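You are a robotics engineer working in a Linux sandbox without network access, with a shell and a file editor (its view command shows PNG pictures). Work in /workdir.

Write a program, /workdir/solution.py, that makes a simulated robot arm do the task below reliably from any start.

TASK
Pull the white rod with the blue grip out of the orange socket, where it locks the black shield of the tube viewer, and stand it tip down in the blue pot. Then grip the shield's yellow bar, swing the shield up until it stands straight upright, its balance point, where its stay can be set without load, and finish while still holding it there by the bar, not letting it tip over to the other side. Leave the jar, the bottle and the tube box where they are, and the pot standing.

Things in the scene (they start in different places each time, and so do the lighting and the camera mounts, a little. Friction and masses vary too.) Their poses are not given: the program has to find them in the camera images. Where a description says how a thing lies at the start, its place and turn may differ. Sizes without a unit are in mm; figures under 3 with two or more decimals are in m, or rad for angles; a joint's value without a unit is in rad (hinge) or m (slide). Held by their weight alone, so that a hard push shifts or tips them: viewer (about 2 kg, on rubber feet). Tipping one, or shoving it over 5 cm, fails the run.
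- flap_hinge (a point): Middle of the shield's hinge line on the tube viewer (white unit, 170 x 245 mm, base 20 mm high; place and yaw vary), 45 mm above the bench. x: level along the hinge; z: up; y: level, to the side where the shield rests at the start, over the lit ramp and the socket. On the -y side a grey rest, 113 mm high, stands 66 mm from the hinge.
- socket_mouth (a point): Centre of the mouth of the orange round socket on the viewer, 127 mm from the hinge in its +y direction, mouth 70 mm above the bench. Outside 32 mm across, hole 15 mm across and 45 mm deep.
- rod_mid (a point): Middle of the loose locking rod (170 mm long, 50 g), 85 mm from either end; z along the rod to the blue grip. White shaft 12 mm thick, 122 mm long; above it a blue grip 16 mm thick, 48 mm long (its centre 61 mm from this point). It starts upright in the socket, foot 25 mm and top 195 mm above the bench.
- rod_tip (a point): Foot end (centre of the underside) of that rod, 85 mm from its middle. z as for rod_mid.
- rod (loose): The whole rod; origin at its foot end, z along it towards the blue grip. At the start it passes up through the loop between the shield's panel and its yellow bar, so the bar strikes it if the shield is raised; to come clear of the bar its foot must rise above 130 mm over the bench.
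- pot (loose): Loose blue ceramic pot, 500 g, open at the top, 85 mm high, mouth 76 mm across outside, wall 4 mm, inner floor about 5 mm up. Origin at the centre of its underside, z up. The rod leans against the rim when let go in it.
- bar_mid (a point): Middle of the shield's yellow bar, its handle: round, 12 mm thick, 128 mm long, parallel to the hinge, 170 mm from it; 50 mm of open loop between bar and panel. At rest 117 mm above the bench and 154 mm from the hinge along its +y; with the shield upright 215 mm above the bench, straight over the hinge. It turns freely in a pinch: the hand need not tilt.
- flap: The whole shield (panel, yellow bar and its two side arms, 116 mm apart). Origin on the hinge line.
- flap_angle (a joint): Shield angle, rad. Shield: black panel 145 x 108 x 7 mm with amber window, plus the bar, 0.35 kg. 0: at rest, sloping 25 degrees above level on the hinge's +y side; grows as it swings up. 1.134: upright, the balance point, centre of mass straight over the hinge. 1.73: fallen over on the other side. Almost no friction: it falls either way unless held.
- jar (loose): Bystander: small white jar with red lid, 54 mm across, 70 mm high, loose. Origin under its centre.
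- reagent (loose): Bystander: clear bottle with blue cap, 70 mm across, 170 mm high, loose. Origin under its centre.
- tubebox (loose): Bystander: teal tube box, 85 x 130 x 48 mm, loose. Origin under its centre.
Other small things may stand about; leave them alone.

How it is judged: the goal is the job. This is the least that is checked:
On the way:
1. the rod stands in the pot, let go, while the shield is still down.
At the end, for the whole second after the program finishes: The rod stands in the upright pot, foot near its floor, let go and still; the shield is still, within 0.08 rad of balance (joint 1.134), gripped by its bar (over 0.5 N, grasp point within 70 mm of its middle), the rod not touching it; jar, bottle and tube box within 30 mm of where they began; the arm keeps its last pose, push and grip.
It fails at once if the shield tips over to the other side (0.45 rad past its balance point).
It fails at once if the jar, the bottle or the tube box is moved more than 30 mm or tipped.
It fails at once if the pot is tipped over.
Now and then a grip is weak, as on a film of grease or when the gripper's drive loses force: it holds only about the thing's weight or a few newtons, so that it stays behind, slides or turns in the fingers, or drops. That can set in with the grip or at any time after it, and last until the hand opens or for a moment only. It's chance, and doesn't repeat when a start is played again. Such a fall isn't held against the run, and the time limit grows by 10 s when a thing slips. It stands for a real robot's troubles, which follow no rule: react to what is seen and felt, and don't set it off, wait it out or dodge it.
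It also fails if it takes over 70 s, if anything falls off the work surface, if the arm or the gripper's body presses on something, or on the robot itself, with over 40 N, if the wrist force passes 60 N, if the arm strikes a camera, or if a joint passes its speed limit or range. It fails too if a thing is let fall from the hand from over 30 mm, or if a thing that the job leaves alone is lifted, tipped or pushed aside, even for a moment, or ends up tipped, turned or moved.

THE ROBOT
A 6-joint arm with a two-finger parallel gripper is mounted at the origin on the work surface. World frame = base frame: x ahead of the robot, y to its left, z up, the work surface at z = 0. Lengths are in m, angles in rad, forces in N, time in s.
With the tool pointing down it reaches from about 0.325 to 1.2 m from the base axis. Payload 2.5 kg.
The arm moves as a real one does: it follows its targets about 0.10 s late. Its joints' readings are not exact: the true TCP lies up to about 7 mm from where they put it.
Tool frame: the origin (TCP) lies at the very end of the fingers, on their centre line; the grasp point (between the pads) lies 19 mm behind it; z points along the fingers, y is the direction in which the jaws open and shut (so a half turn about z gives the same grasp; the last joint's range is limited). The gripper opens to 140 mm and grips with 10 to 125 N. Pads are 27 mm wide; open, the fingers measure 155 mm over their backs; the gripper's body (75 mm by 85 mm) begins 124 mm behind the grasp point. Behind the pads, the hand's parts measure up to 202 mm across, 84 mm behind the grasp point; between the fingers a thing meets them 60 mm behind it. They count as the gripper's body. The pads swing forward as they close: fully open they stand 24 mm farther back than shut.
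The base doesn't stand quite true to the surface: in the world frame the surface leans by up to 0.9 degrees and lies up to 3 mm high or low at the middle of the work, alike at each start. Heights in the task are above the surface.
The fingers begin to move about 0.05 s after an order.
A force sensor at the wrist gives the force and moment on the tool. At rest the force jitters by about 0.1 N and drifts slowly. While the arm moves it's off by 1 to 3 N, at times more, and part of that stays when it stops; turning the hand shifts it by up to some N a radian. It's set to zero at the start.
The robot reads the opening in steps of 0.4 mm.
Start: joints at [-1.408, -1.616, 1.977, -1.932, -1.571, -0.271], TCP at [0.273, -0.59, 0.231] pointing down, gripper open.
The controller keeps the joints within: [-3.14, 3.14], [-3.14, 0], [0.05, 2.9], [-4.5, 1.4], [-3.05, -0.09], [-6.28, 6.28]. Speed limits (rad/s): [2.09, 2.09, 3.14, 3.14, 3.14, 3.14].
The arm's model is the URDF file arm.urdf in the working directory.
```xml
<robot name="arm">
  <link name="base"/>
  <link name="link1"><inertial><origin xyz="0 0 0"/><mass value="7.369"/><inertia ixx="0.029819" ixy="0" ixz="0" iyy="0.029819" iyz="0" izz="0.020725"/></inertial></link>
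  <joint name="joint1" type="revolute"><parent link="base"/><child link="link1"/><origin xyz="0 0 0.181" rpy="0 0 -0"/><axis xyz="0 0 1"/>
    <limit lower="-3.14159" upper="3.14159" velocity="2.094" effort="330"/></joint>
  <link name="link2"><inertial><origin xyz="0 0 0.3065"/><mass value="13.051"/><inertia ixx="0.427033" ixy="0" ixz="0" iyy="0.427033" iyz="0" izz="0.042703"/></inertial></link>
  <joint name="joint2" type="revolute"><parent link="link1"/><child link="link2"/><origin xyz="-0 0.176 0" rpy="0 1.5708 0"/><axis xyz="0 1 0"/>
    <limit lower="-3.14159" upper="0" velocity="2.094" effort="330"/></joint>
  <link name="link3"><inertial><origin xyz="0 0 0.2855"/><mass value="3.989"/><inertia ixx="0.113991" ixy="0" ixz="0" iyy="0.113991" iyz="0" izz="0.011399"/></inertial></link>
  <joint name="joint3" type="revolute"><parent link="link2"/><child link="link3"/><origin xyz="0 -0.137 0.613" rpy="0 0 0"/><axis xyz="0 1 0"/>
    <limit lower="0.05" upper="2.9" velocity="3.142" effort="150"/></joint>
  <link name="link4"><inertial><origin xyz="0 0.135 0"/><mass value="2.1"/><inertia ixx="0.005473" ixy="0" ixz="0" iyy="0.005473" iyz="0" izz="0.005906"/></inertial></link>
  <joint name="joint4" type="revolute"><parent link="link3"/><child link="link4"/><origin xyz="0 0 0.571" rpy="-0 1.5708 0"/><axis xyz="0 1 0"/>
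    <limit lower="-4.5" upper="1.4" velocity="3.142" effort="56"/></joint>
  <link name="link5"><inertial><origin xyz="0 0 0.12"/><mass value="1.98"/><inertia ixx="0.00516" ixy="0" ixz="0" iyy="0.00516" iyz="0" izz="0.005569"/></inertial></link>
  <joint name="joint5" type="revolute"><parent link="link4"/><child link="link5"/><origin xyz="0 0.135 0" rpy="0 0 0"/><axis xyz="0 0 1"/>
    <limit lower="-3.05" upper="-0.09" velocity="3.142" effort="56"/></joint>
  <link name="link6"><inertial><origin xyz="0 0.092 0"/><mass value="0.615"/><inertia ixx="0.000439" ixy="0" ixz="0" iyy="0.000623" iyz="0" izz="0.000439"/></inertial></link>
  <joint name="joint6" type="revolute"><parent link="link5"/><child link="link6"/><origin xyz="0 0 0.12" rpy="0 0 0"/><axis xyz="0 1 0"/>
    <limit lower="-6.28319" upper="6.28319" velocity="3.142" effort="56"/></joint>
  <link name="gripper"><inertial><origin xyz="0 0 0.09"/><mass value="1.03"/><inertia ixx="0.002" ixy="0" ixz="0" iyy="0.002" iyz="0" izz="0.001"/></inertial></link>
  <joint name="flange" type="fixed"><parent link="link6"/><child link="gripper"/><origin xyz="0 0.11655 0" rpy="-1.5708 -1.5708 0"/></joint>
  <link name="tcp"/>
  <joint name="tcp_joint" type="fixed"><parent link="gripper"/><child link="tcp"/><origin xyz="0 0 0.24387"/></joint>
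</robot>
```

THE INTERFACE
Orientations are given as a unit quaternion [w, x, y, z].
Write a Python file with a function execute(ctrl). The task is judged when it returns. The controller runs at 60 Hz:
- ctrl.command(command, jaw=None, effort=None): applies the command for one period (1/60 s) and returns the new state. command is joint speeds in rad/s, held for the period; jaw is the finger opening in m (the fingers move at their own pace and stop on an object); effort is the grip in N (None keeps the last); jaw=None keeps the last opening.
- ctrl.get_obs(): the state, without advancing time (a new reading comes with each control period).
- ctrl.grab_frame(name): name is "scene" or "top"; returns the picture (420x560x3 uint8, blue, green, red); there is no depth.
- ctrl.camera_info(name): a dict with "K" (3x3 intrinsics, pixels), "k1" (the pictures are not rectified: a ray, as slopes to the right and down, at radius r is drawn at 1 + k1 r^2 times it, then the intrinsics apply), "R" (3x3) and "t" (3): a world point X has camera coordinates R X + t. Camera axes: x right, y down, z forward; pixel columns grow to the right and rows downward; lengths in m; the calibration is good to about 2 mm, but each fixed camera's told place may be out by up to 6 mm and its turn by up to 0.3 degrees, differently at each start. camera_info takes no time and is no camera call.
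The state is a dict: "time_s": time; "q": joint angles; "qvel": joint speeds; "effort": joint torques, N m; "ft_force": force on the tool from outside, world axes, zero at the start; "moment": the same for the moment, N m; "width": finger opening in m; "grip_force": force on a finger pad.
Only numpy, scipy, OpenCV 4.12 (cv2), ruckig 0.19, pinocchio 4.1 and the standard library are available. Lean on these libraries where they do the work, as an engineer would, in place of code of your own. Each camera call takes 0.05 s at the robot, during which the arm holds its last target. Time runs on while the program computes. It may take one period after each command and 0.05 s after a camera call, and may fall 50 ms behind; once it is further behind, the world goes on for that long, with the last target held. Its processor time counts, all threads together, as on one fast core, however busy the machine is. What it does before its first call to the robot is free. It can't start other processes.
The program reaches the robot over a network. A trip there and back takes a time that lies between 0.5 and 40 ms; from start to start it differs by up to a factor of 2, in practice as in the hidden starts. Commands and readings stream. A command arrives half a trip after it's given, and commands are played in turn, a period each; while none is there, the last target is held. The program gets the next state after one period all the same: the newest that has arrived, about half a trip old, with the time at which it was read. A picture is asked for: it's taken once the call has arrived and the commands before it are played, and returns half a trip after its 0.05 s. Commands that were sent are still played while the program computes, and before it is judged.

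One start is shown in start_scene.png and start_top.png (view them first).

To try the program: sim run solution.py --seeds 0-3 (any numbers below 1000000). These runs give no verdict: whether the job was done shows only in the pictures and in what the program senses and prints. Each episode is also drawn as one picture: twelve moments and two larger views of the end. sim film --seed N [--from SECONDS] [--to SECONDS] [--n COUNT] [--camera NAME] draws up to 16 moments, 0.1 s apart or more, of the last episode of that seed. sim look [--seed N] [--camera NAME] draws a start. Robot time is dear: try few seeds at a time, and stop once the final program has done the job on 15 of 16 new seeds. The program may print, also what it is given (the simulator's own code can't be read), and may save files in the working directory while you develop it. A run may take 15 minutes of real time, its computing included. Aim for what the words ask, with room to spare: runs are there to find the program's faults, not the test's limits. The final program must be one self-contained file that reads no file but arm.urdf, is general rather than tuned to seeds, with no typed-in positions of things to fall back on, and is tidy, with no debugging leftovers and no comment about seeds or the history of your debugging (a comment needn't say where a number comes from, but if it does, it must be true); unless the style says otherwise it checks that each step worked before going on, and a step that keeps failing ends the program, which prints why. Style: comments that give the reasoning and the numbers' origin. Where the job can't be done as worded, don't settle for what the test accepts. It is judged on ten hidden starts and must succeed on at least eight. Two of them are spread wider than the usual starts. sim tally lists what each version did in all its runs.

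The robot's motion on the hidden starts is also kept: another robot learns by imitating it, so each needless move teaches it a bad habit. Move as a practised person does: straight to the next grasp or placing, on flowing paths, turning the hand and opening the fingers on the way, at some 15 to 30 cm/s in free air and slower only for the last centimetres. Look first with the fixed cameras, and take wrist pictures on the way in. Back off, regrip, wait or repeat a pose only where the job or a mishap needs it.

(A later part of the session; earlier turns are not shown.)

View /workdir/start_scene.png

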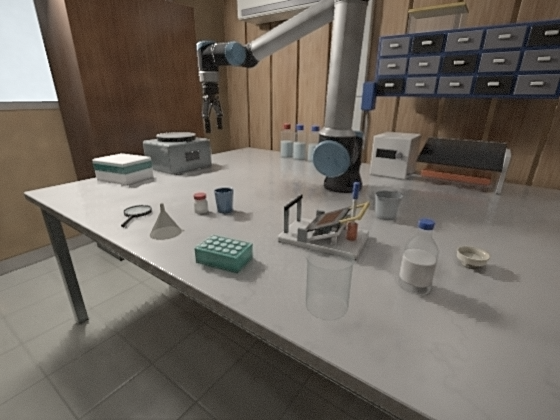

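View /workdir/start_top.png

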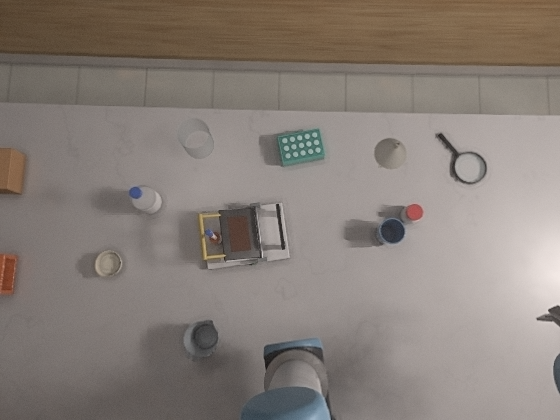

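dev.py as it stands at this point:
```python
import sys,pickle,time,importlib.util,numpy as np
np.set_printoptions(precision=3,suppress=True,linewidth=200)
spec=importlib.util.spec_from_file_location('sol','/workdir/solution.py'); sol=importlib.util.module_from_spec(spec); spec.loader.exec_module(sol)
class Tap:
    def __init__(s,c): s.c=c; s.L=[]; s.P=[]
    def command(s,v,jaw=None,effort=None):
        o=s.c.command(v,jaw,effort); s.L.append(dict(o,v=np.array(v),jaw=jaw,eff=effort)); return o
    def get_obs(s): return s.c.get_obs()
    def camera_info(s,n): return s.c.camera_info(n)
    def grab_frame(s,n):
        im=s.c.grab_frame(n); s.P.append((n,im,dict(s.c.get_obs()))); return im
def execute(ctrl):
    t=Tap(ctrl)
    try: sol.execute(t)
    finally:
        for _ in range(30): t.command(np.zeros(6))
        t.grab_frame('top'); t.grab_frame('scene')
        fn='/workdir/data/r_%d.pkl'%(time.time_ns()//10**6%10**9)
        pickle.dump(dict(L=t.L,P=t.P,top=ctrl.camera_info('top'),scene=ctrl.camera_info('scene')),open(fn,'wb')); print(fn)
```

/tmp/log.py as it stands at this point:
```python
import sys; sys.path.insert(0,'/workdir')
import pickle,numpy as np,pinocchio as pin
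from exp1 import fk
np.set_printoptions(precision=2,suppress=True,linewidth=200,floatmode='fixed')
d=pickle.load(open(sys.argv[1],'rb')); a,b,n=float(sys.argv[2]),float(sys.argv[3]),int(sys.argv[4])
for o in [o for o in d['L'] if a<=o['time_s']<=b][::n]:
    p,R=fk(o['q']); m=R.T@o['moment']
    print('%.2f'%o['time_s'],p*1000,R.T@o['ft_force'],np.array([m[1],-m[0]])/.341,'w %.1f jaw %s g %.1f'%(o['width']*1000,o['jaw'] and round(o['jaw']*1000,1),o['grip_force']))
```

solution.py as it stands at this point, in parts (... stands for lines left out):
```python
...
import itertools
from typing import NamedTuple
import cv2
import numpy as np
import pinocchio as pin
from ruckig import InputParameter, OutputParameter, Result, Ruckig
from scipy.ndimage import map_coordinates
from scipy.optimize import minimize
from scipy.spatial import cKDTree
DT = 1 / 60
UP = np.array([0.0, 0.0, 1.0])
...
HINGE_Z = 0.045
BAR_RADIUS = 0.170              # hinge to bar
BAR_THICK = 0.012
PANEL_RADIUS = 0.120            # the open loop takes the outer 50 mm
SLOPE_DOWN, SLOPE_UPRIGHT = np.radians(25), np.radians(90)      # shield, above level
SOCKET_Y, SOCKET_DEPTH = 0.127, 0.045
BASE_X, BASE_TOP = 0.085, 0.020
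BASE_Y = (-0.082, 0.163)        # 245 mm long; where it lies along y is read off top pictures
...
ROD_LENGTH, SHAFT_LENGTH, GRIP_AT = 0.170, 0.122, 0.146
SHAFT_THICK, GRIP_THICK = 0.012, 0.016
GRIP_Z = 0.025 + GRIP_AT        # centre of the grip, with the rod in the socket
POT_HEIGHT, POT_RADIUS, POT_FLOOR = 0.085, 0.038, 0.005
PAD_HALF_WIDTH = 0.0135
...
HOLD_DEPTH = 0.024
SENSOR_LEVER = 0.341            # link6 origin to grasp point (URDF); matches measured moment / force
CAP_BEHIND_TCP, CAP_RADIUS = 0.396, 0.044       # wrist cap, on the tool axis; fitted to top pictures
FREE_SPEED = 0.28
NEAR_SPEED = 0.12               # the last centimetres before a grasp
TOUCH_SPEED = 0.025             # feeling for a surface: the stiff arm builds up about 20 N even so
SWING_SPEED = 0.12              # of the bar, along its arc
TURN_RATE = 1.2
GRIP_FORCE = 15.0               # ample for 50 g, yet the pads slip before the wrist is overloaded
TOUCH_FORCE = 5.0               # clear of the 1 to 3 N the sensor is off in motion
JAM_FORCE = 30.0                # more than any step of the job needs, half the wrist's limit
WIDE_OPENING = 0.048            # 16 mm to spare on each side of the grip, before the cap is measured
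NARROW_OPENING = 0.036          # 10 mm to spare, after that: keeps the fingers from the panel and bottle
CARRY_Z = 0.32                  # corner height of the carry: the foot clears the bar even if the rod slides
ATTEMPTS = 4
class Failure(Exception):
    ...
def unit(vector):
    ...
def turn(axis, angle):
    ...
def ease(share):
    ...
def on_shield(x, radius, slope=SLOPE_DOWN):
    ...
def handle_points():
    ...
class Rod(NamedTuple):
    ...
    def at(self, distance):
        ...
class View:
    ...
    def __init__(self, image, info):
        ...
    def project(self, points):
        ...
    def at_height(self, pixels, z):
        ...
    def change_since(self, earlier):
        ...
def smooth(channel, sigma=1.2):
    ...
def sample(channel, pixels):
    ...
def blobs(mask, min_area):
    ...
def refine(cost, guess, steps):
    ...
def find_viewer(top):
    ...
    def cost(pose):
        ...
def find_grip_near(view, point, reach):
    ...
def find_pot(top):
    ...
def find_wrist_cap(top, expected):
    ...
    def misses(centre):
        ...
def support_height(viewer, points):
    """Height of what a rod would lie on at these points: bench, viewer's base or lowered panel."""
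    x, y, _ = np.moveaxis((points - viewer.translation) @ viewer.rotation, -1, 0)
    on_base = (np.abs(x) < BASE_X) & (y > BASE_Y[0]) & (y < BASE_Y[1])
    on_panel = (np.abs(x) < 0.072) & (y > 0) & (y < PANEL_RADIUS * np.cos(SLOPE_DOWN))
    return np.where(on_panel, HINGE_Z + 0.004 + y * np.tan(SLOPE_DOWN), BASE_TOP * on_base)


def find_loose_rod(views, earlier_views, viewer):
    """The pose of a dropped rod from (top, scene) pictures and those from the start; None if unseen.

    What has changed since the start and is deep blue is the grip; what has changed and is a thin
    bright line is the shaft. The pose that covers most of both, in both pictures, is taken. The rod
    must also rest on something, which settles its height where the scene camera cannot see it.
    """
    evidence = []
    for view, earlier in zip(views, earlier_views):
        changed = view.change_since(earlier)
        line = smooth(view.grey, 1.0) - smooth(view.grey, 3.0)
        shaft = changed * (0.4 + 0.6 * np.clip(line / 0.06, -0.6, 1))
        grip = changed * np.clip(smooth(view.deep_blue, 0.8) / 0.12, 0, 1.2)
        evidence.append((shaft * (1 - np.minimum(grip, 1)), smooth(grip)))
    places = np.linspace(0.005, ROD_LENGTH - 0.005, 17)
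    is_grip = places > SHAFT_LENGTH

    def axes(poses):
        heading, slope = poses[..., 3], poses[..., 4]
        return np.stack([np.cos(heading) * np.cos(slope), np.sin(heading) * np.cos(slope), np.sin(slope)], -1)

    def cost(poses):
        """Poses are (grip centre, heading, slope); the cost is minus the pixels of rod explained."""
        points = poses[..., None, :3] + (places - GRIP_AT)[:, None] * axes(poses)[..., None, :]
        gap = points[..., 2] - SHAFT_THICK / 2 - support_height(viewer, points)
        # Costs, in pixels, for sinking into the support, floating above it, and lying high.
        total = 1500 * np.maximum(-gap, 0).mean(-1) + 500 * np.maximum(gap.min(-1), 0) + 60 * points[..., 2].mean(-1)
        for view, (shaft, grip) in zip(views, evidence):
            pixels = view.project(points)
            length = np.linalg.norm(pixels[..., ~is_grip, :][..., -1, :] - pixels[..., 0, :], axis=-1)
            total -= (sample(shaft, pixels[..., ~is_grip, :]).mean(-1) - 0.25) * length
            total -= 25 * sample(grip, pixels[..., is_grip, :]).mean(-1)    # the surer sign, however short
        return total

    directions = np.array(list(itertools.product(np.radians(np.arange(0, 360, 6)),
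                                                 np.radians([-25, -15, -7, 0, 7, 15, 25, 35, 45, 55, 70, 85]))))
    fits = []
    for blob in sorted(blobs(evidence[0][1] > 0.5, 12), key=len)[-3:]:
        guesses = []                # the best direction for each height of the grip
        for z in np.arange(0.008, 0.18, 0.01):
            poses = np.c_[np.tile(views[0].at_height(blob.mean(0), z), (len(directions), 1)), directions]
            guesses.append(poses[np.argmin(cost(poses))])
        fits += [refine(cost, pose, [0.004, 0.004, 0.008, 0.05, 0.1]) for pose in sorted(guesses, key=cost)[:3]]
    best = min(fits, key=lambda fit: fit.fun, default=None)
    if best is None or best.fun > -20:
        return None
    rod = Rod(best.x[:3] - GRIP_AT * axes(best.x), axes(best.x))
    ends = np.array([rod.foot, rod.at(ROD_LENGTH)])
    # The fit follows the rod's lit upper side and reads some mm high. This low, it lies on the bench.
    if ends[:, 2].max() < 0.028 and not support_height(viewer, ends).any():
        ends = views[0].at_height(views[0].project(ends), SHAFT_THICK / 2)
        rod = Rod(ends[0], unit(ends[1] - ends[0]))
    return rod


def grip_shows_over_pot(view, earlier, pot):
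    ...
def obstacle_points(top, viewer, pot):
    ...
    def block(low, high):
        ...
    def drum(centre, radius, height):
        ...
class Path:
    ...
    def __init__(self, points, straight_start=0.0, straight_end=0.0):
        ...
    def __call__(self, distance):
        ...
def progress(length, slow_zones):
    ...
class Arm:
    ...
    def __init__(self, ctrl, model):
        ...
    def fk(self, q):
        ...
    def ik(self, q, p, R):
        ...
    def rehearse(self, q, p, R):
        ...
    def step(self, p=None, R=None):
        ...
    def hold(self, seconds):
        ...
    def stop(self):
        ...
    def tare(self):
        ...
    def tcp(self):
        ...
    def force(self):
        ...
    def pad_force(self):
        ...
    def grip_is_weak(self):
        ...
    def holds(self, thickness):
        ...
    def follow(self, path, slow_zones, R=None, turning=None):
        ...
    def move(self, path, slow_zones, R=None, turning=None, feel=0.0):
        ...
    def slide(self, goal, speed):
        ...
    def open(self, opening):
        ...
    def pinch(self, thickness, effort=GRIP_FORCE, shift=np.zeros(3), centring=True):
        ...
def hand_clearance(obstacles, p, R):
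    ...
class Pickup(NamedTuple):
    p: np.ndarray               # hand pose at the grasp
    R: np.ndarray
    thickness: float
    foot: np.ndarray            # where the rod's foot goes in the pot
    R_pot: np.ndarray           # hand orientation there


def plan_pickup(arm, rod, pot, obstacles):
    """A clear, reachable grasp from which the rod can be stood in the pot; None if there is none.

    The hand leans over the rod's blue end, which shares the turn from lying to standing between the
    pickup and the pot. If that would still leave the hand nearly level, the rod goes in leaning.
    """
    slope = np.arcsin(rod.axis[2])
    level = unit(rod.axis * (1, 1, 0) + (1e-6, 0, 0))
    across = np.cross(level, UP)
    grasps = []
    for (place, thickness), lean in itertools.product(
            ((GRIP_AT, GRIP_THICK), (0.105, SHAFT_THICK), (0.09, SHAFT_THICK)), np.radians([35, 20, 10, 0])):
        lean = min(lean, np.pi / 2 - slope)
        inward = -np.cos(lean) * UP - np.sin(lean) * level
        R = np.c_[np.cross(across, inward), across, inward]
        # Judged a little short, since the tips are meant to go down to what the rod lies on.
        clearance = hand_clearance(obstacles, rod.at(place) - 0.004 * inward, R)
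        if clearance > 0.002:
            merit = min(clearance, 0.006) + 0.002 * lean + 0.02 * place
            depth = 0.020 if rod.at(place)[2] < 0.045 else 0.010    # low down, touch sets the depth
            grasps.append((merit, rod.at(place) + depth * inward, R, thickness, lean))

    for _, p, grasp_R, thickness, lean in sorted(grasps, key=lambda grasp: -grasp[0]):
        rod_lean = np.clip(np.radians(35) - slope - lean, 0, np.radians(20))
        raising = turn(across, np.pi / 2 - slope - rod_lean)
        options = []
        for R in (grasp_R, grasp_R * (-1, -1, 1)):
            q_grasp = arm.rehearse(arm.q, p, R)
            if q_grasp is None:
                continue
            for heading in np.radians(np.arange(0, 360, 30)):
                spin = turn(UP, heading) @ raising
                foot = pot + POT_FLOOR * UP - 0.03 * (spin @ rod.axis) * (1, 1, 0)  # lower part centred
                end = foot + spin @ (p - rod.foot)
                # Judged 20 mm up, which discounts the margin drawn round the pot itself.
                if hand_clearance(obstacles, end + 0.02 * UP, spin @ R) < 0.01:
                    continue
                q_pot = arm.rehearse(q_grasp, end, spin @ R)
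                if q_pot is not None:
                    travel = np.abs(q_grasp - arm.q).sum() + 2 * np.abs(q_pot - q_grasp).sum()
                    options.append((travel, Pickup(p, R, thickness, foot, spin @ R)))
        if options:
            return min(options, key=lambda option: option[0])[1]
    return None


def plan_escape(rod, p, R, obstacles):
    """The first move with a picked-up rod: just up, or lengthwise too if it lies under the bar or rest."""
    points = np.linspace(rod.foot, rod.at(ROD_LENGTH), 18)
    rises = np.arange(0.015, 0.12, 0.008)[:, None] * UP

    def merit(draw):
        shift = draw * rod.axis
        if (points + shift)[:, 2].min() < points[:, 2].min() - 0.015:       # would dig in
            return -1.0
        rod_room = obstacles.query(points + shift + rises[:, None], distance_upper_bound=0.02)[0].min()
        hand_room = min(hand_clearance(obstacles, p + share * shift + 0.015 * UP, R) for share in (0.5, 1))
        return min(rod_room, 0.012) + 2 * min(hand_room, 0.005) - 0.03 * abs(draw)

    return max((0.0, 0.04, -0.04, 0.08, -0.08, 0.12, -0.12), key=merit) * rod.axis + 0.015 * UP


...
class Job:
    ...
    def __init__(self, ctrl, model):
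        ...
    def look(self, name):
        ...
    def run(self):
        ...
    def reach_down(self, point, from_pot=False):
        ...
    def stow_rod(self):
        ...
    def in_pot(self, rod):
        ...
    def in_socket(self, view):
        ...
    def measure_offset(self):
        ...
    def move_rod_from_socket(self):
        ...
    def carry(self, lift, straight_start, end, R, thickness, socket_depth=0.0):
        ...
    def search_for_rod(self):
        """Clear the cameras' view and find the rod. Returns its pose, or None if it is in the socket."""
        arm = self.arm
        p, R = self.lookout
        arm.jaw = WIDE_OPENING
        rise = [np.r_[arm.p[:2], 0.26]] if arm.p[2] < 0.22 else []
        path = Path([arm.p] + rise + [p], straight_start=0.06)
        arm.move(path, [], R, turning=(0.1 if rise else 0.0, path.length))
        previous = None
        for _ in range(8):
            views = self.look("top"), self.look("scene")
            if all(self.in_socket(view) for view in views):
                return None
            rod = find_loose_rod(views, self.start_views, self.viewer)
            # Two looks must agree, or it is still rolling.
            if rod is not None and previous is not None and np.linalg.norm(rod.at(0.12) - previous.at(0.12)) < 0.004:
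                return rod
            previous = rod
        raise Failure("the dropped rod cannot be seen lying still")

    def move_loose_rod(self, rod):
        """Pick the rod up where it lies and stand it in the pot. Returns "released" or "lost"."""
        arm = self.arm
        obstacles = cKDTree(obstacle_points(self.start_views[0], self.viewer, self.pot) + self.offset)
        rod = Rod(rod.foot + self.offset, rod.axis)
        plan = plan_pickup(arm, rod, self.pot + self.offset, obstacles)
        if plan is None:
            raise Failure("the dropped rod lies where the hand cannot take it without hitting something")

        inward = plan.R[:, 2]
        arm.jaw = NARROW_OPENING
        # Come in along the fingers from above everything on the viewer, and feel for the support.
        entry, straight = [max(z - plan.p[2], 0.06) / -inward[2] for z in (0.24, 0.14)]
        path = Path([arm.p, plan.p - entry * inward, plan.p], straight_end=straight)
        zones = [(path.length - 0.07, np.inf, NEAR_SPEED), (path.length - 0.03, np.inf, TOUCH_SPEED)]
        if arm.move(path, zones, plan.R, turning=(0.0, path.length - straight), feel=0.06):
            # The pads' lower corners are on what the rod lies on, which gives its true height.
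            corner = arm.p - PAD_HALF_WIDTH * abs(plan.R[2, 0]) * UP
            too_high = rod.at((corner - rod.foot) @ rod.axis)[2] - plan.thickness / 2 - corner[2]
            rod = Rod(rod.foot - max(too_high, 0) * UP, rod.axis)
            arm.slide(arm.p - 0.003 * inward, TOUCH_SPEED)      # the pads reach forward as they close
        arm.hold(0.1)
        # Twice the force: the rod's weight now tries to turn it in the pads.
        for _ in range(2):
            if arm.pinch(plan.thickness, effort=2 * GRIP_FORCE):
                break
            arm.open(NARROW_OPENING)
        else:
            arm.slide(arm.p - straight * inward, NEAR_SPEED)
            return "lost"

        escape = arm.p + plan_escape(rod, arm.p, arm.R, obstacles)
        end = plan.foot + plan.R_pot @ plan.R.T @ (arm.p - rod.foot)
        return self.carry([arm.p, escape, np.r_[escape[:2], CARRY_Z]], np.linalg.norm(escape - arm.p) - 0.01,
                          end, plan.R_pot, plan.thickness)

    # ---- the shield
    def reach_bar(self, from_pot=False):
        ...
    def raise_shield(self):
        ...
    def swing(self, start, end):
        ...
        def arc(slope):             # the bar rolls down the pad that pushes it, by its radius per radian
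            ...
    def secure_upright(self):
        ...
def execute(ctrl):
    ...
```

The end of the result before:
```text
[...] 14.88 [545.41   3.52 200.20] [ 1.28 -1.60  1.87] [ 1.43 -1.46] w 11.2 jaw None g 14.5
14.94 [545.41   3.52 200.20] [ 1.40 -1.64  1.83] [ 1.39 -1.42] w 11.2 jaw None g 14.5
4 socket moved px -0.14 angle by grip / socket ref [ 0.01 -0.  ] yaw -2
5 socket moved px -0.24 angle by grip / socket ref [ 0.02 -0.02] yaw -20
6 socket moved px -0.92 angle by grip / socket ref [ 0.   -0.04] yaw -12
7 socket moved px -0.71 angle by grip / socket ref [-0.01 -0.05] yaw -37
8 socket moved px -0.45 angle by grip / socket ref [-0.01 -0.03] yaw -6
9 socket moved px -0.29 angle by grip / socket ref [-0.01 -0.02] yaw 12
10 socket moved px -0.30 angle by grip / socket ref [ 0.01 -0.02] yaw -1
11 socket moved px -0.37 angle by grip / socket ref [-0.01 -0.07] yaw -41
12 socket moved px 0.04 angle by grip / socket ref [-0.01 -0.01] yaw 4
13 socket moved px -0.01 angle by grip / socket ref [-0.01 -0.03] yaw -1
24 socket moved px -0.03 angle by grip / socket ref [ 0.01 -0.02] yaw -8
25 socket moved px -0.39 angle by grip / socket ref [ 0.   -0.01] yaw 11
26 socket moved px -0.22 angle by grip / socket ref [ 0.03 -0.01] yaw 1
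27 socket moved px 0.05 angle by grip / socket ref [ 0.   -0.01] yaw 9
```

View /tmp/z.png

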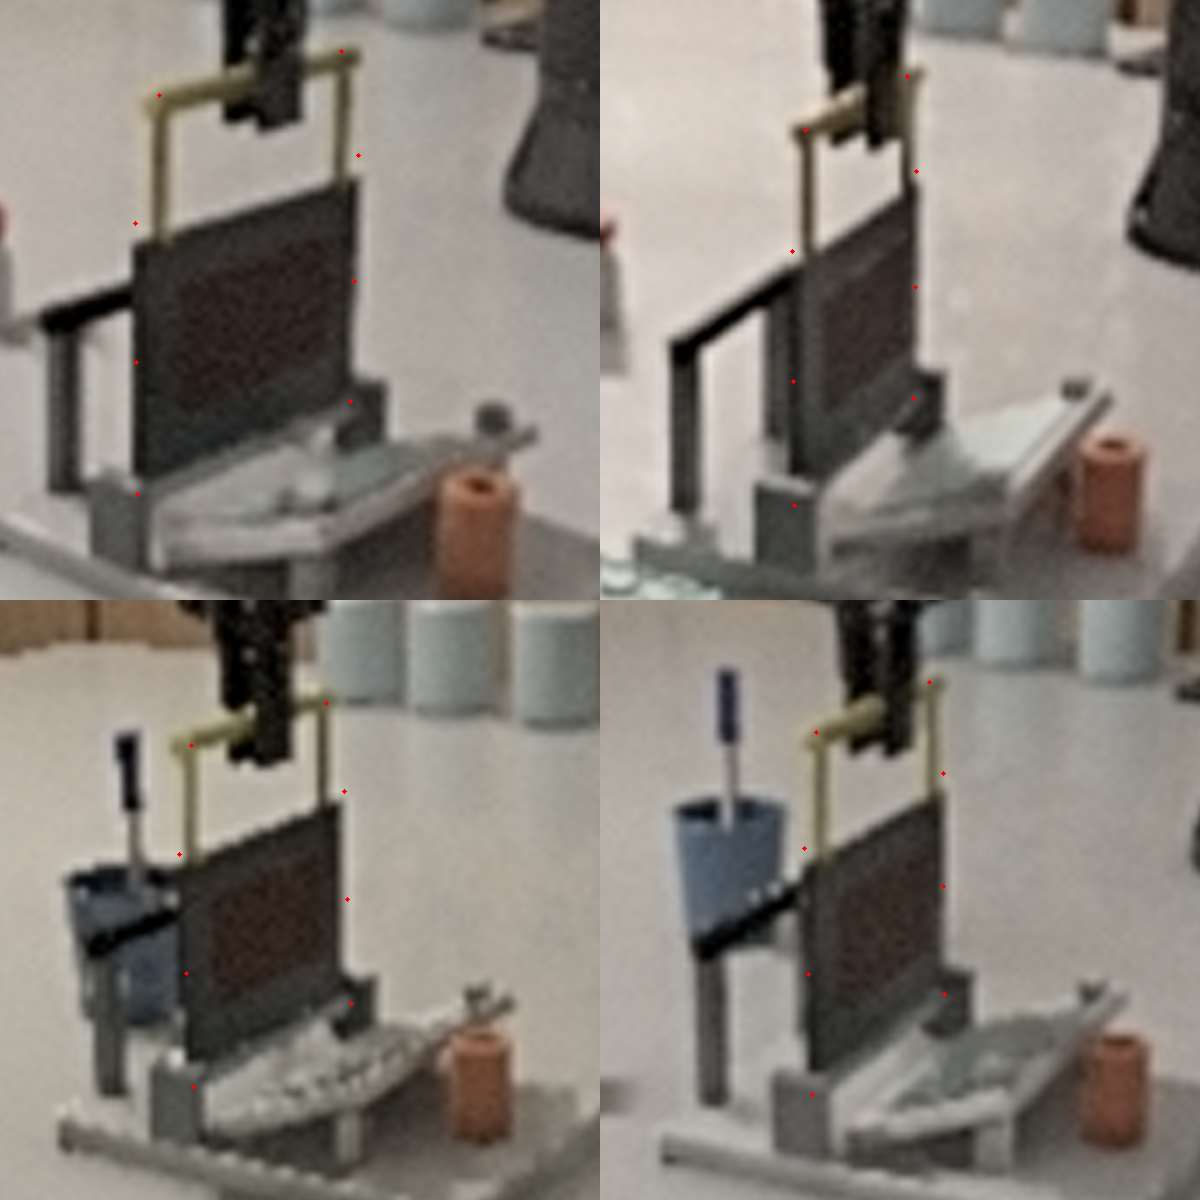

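```bash
cd /workdir; cat > fault.py <<'E'
import sys,os; sys.path.insert(0,'/workdir')
import dev; from dev import *
MODES=open('/workdir/modes.txt').read().split()
def take():
    for i,m in enumerate(MODES):
        try: os.close(os.open('/workdir/data/lock%d'%i,os.O_CREAT|os.O_EXCL)); return m
        except FileExistsError: pass
class Fault(Tap):
    def __init__(s,c):
        Tap.__init__(s,c); m=take(); print('FAULT',m); s.kind,s.delay=m.split(':'); s.delay=float(s.delay); s.t0=None; s.over=False
    def command(s,v,jaw=None,effort=None):
        o=s.c.get_obs(); t=o['time_s']; bar=s.kind.startswith('bar')
        if s.t0 is None and o['grip_force']>9 and (o['width']<.013)==bar: s.t0=t
        if s.t0 and not s.over and t-s.t0>s.delay and jaw is not None:
            if jaw>.02: s.over=True
            elif s.kind=='drop': jaw=.0175; s.over=t-s.t0>s.delay+.3
            elif s.kind=='barweak': jaw=.0125
            elif s.kind=='barfall': jaw=.09; s.over=t-s.t0>s.delay+.35
        return Tap.command(s,v,jaw,effort)
for n in ('find_loose_rod','plan_pickup','plan_escape'):
    def w(f,n=n):
        def g(*a):
            r=f(*a); print(n,r if n!='plan_pickup' or r is None else (r.p,r.R[:,2],r.R_pot[:,2],r.thickness)); return r
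        return g
    setattr(sol,n,w(getattr(sol,n)))
dev.Tap=Fault
execute=dev.execute
E
rm -f data/lock*; echo "drop:0.3 drop:0.75 drop:1.0 drop:1.4 drop:1.8 drop:2.2 barweak:0.5 barweak:1.4 barfall:0.5" > modes.txt; sim run fault.py --seeds 28-36 | tee run3.txt | grep -v drawn; python3 /tmp/ver.py run3.txt
```

View /tmp/z.png

View /tmp/z2.png

```text
seed 28: stopped at 15.12 s: the force at the wrist passed 60 N (15.12 s, 0.42 s of it while the program computed)
  peaks (forces smoothed over 0.04 s; joint_speed as a share of its limit): {'wrist_N': 60.71, 'joint_speed': 0.36}
  printed:
    FAULT drop:1.0
    the rod is not in the hand or seen in the pot; looking for it
    find_loose_rod Rod(foot=array([0.722, 0.336, 0.006]), axis=array([-0.95 , -0.314,  0.   ]))
    find_loose_rod Rod(foot=array([0.723, 0.336, 0.006]), axis=array([-0.949, -0.316,  0.   ]))
    plan_pickup (array([ 0.594,  0.289, -0.013]), array([ 0.325,  0.108, -0.94 ]), array([-0.164, -0.802, -0.574]), 0.016)
    stopped: the hand, or what it holds, is caught on something
seed 29: ran (29.13 s, 0.42 s of it while the program computed)
  peaks (forces smoothed over 0.04 s; joint_speed as a share of its limit): {'wrist_N': 27.09, 'joint_speed': 0.36}
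  printed:
    FAULT drop:0.75
    the rod is not in the hand or seen in the pot; looking for it
    find_loose_rod Rod(foot=array([0.469, 0.004, 0.027]), axis=array([ 0.121, -0.987, -0.102]))
    find_loose_rod Rod(foot=array([0.469, 0.004, 0.027]), axis=array([ 0.113, -0.988, -0.104]))
    plan_pickup (array([ 0.486, -0.127, -0.004]), array([-0.065,  0.57 , -0.819]), array([-0.658, -0.488, -0.574]), 0.016)
    plan_escape [ 0.005 -0.04   0.011]
    done: the rod stands in the pot and the shield is held upright
    /workdir/data/r_225602909.pkl
seed 30: ran (30.31 s, 0.43 s of it while the program computed)
  peaks (forces smoothed over 0.04 s; joint_speed as a share of its limit): {'wrist_N': 19.06, 'joint_speed': 0.37}
  printed:
    FAULT drop:1.4
    the rod is not in the hand or seen in the pot; looking for it
    find_loose_rod Rod(foot=array([0.437, 0.014, 0.058]), axis=array([ 0.933, -0.179, -0.312]))
    find_loose_rod Rod(foot=array([0.437, 0.014, 0.059]), axis=array([ 0.93 , -0.178, -0.32 ]))
    plan_pickup (array([ 0.57 , -0.006, -0.004]), array([-0.563,  0.108, -0.819]), array([-0.536, -0.62 , -0.574]), 0.016)
    plan_escape [0.    0.    0.015]
    done: the rod stands in the pot and the shield is held upright
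    /workdir/data/r_225603586.pkl
seed 31: ran (20.17 s)
  peaks (forces smoothed over 0.04 s; joint_speed as a share of its limit): {'wrist_N': 23.39, 'joint_speed': 0.29}
  printed:
    FAULT drop:0.3
    the grip on the rod did not hold; taking it again
    done: the rod stands in the pot and the shield is held upright
    /workdir/data/r_225591506.pkl
seed 32: ran (12.63 s, 0.42 s of it while the program computed)
  peaks (forces smoothed over 0.04 s; joint_speed as a share of its limit): {'wrist_N': 3.56, 'joint_speed': 0.33}
  printed:
    FAULT drop:1.8
    the rod is not in the hand or seen in the pot; looking for it
    find_loose_rod Rod(foot=array([ 0.612, -0.047,  0.006]), axis=array([ 0.173, -0.985,  0.   ]))
    find_loose_rod Rod(foot=array([ 0.613, -0.048,  0.006]), axis=array([ 0.161, -0.987,  0.   ]))
    plan_pickup None
    stopped: the dropped rod lies where the hand cannot take it without hitting something
    /workdir/data/r_225601325.pkl
seed 33: ran (15.98 s, 0.42 s of it while the program computed)
  peaks (forces smoothed over 0.04 s; joint_speed as a share of its limit): {'wrist_N': 45.24, 'joint_speed': 0.3}
  printed:
    FAULT drop:2.2
    the rod is not in the hand or seen in the pot; looking for it
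    find_loose_rod Rod(foot=array([ 0.486, -0.062,  0.006]), axis=array([-0.448, -0.894,  0.   ]))
    find_loose_rod Rod(foot=array([ 0.485, -0.062,  0.006]), axis=array([-0.439, -0.899,  0.   ]))
    plan_pickup (array([ 0.442, -0.15 , -0.013]), array([ 0.15 ,  0.307, -0.94 ]), array([-0.359, -0.736, -0.574]), 0.012)
    stopped: the hand, or what it holds, is caught on something
    /workdir/data/r_225610038.pkl
seed 34: ran (2.02 s)
  peaks (forces smoothed over 0.04 s; joint_speed as a share of its limit): {'wrist_N': 0.04, 'joint_speed': 0.0}
  printed:
    FAULT barweak:0.5
    stopped: the top camera shows no blue pot
    /workdir/data/r_225605604.pkl
seed 35: ran (17.95 s)
  peaks (forces smoothed over 0.04 s; joint_speed as a share of its limit): {'wrist_N': 17.13, 'joint_speed': 0.3}
  printed:
    FAULT barweak:1.4
    the grip on the upright shield is weak; renewing it
    done: the rod stands in the pot and the shield is held upright
    /workdir/data/r_225625204.pkl
seed 36: ran (2.02 s)
  peaks (forces smoothed over 0.04 s; joint_speed as a share of its limit): {'wrist_N': 0.04, 'joint_speed': 0.0}
  printed:
    FAULT barfall:0.5
    stopped: the top camera shows no blue pot
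    /workdir/data/r_225608109.pkl
9 run
28 t 27.2 angle err -0.015 (px per .08: 3.5) w 11.2 g 14.5 {'jar': np.float64(0.0), 'box': np.float64(0.0), 'bot': np.float64(0.1)} F end 2.2
30 t 28.4 angle err +0.001 (px per .08: 3.2) w 11.2 g 14.5 {'jar': np.float64(0.3), 'box': np.float64(1.5), 'bot': np.float64(0.2)} F end 2.8
31 t 18.2 angle err -0.043 (px per .08: 3.4) w 11.2 g 14.5 {'jar': np.float64(3.6), 'box': np.float64(18.3), 'bot': np.float64(0.2)} F end 2.1
32 t 10.1 angle err -0.371 (px per .08: 2.5) w 47.9 g 0.0 {'jar': np.float64(0.0), 'box': np.float64(0.0), 'bot': np.float64(0.1)} F end 0.2
33 t 14.1 angle err -0.199 (px per .08: 3.2) w 35.9 g 13.0 {'jar': np.float64(0.4), 'box': np.float64(0.4), 'bot': np.float64(0.2)} F end 29.6
Traceback (most recent call last):
  File "/tmp/ver.py", line 27, in <module>
    print(seed,'t %.1f'%t[-31],'angle err %+.3f (px per .08: %.1f)'%(a-np.pi/2,sens),'w %.1f g %.1f'%(W[-1]*1e3,G[-30:].min()),mv,'F end %.1f'%F[-1])
                        ~^^^^^
IndexError: index -31 is out of bounds for axis 0 with size 30
```

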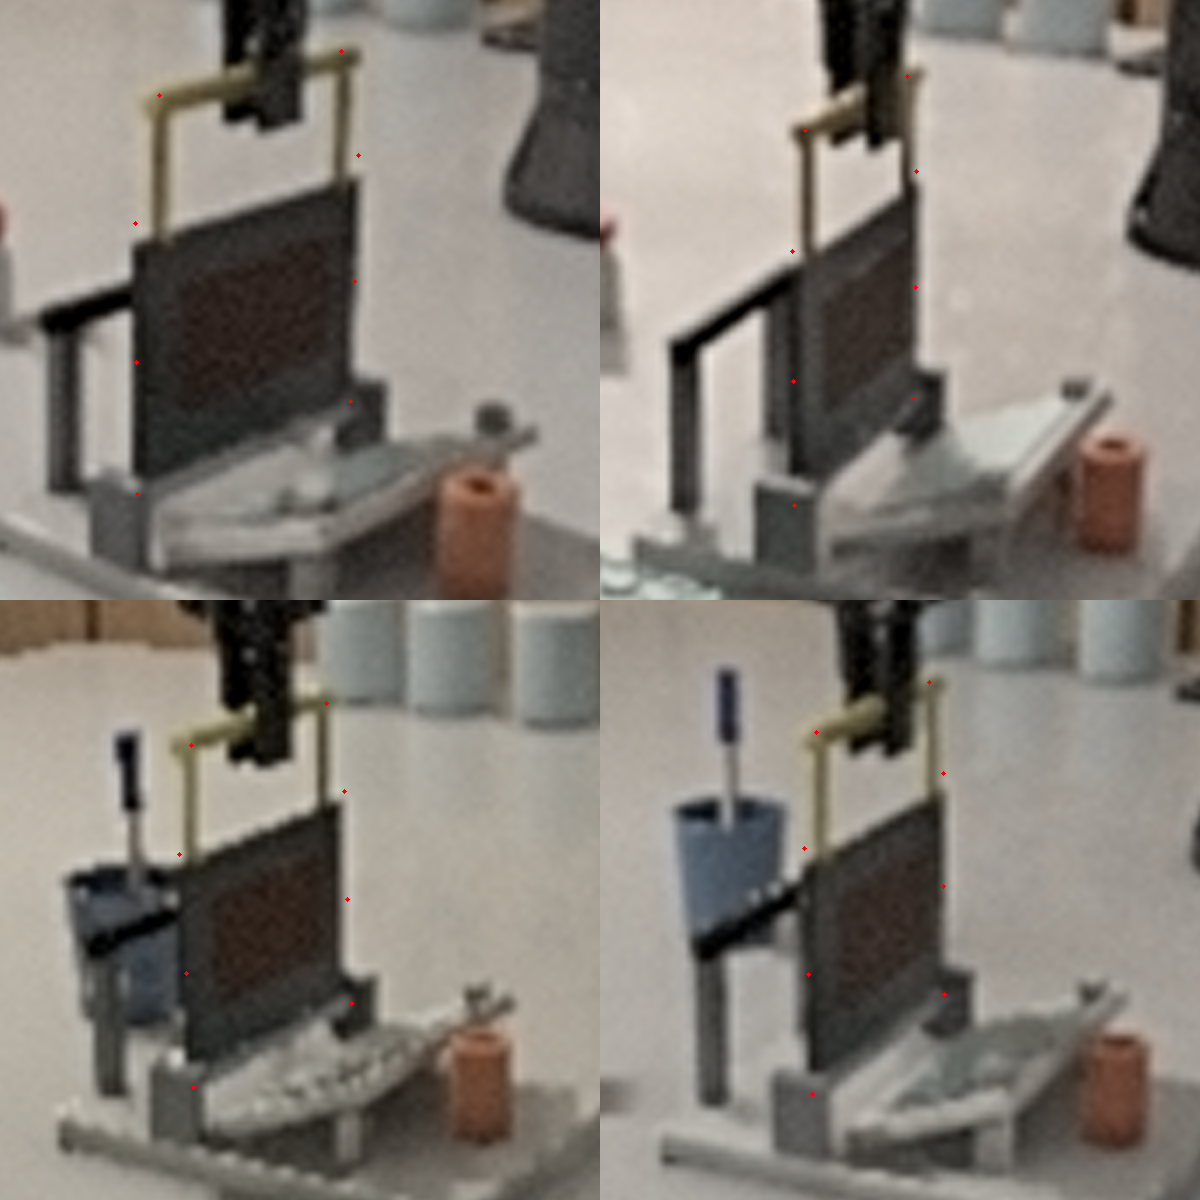

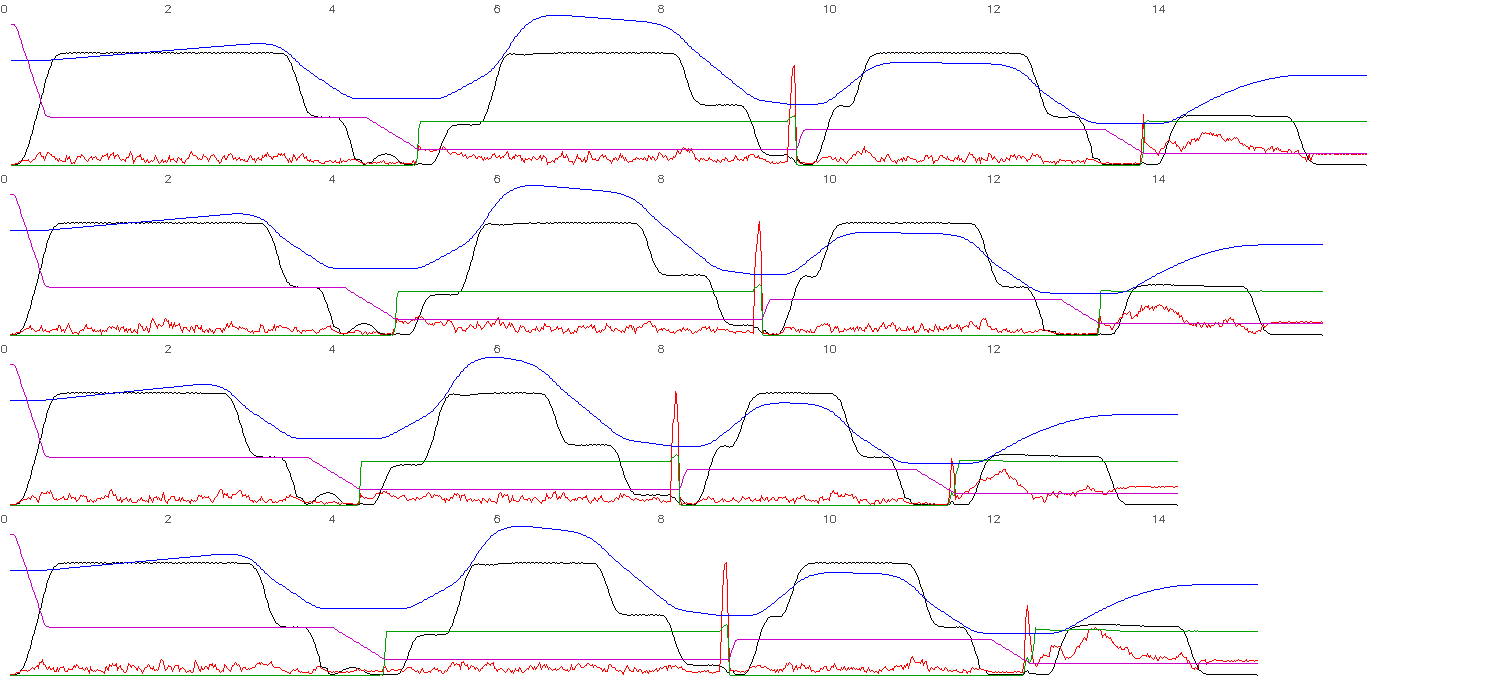

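```bash
cd /workdir; python3 /tmp/log.py data/r_225610038.pkl 13.5 14.4 2; python3 - <<'E'
import pickle,numpy as np,solution as S,cv2
r=[]
for f in ('225605604','225608109','225601325'):
    d=pickle.load(open(f'data/r_{f}.pkl','rb')); im=d['P'][0 if f!='225601325' else -2][1]; T=S.View(im,d['top'])
    r.append(cv2.hconcat([im,cv2.cvtColor(np.clip(S.smooth(T.blue)*1000+50,0,255).astype(np.uint8),8),d['P'][1][1]]))
cv2.imwrite('/tmp/z.png',cv2.vconcat(r))
E
```

View /tmp/z.png

```text
13.50 [ 433.65 -166.32   37.40] [-0.43 -0.51  0.23] [ 2.37 -0.03] w 35.9 jaw 36.0 g 0.0
13.53 [ 434.25 -165.11   33.66] [ 0.52 -0.28  0.81] [ 2.37 -0.02] w 35.9 jaw 36.0 g 0.0
13.57 [ 434.82 -163.91   30.01] [1.18 0.10 0.71] [ 2.34 -0.03] w 35.9 jaw 36.0 g 0.0
13.60 [ 435.34 -162.75   26.57] [ 0.71 -0.33  0.97] [ 2.34 -0.04] w 35.9 jaw 36.0 g 0.0
13.63 [ 435.82 -161.76   23.55] [0.22 0.17 0.82] [ 2.35 -0.06] w 35.9 jaw 36.0 g 0.0
13.67 [ 436.16 -160.86   20.98] [0.12 0.84 0.94] [2.34 0.00] w 35.9 jaw 36.0 g 0.0
13.70 [ 436.43 -160.13   18.96] [0.20 0.27 1.18] [ 2.37 -0.01] w 35.9 jaw 36.0 g 0.0
13.73 [ 436.65 -159.61   17.44] [ 0.35 -0.00  0.50] [ 2.33 -0.02] w 35.9 jaw 36.0 g 0.0
13.77 [ 436.85 -159.24   16.28] [ 0.30 -0.34  0.20] [ 2.37 -0.04] w 35.9 jaw 36.0 g 0.0
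13.80 [ 437.05 -158.97   15.38] [ 0.21 -0.34  0.09] [ 2.35 -0.01] w 35.9 jaw 36.0 g 0.0
13.83 [ 437.22 -158.74   14.52] [ 0.05 -0.28  0.19] [ 2.35 -0.03] w 35.9 jaw 36.0 g 0.0
13.87 [ 437.37 -158.50   13.70] [-0.01  0.04  0.14] [ 2.36 -0.01] w 35.9 jaw 36.0 g 0.0
13.90 [ 437.52 -158.26   12.92] [ 0.08 -0.24  0.45] [ 2.33 -0.04] w 35.9 jaw 36.0 g 0.0
13.93 [ 437.66 -158.02   12.14] [0.12 0.19 0.26] [2.36 0.01] w 35.9 jaw 36.0 g 0.0
13.97 [ 437.79 -157.77   11.35] [0.35 0.08 0.13] [ 2.35 -0.03] w 35.9 jaw 36.0 g 0.0
14.00 [ 437.94 -157.57   10.60] [ -0.69   1.41 -10.62] [2.13 0.60] w 35.9 jaw 36.0 g 5.5
14.03 [ 438.31 -157.73   10.11] [ -6.79  10.86 -32.28] [-3.70 10.20] w 35.9 jaw 36.0 g 16.4
14.07 [ 438.60 -157.89    9.85] [-13.71  22.57 -55.38] [-10.35  22.65] w 35.9 jaw 36.0 g 29.2
14.10 [ 438.52 -157.95   10.11] [-10.01  17.59 -34.48] [-6.96 16.97] w 35.9 jaw None g 17.9
14.13 [ 438.50 -157.99   10.25] [ -7.61  14.52 -26.60] [-4.93 14.16] w 35.9 jaw None g 13.8
14.17 [ 438.51 -158.02   10.28] [ -7.29  13.90 -25.52] [-4.54 13.70] w 35.9 jaw None g 13.1
14.20 [ 438.52 -158.03   10.29] [ -6.97  13.67 -25.14] [-4.30 13.45] w 35.9 jaw None g 13.0
14.23 [ 438.52 -158.03   10.30] [ -6.96  13.72 -25.12] [-4.27 13.42] w 35.9 jaw None g 13.0
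14.27 [ 438.52 -158.03   10.29] [ -6.88  13.73 -25.32] [-4.25 13.45] w 35.9 jaw None g 13.0
14.30 [ 438.52 -158.03   10.29] [ -6.99  13.67 -25.08] [-4.23 13.46] w 35.9 jaw None g 13.0
14.33 [ 438.52 -158.03   10.29] [ -6.97  13.64 -25.08] [-4.20 13.47] w 35.9 jaw None g 13.0
14.37 [ 438.52 -158.03   10.29] [ -6.77  13.57 -25.26] [-4.20 13.45] w 35.9 jaw None g 13.0
14.40 [ 438.52 -158.03   10.29] [ -6.75  13.52 -25.25] [-4.19 13.44] w 35.9 jaw None g 13.0
```

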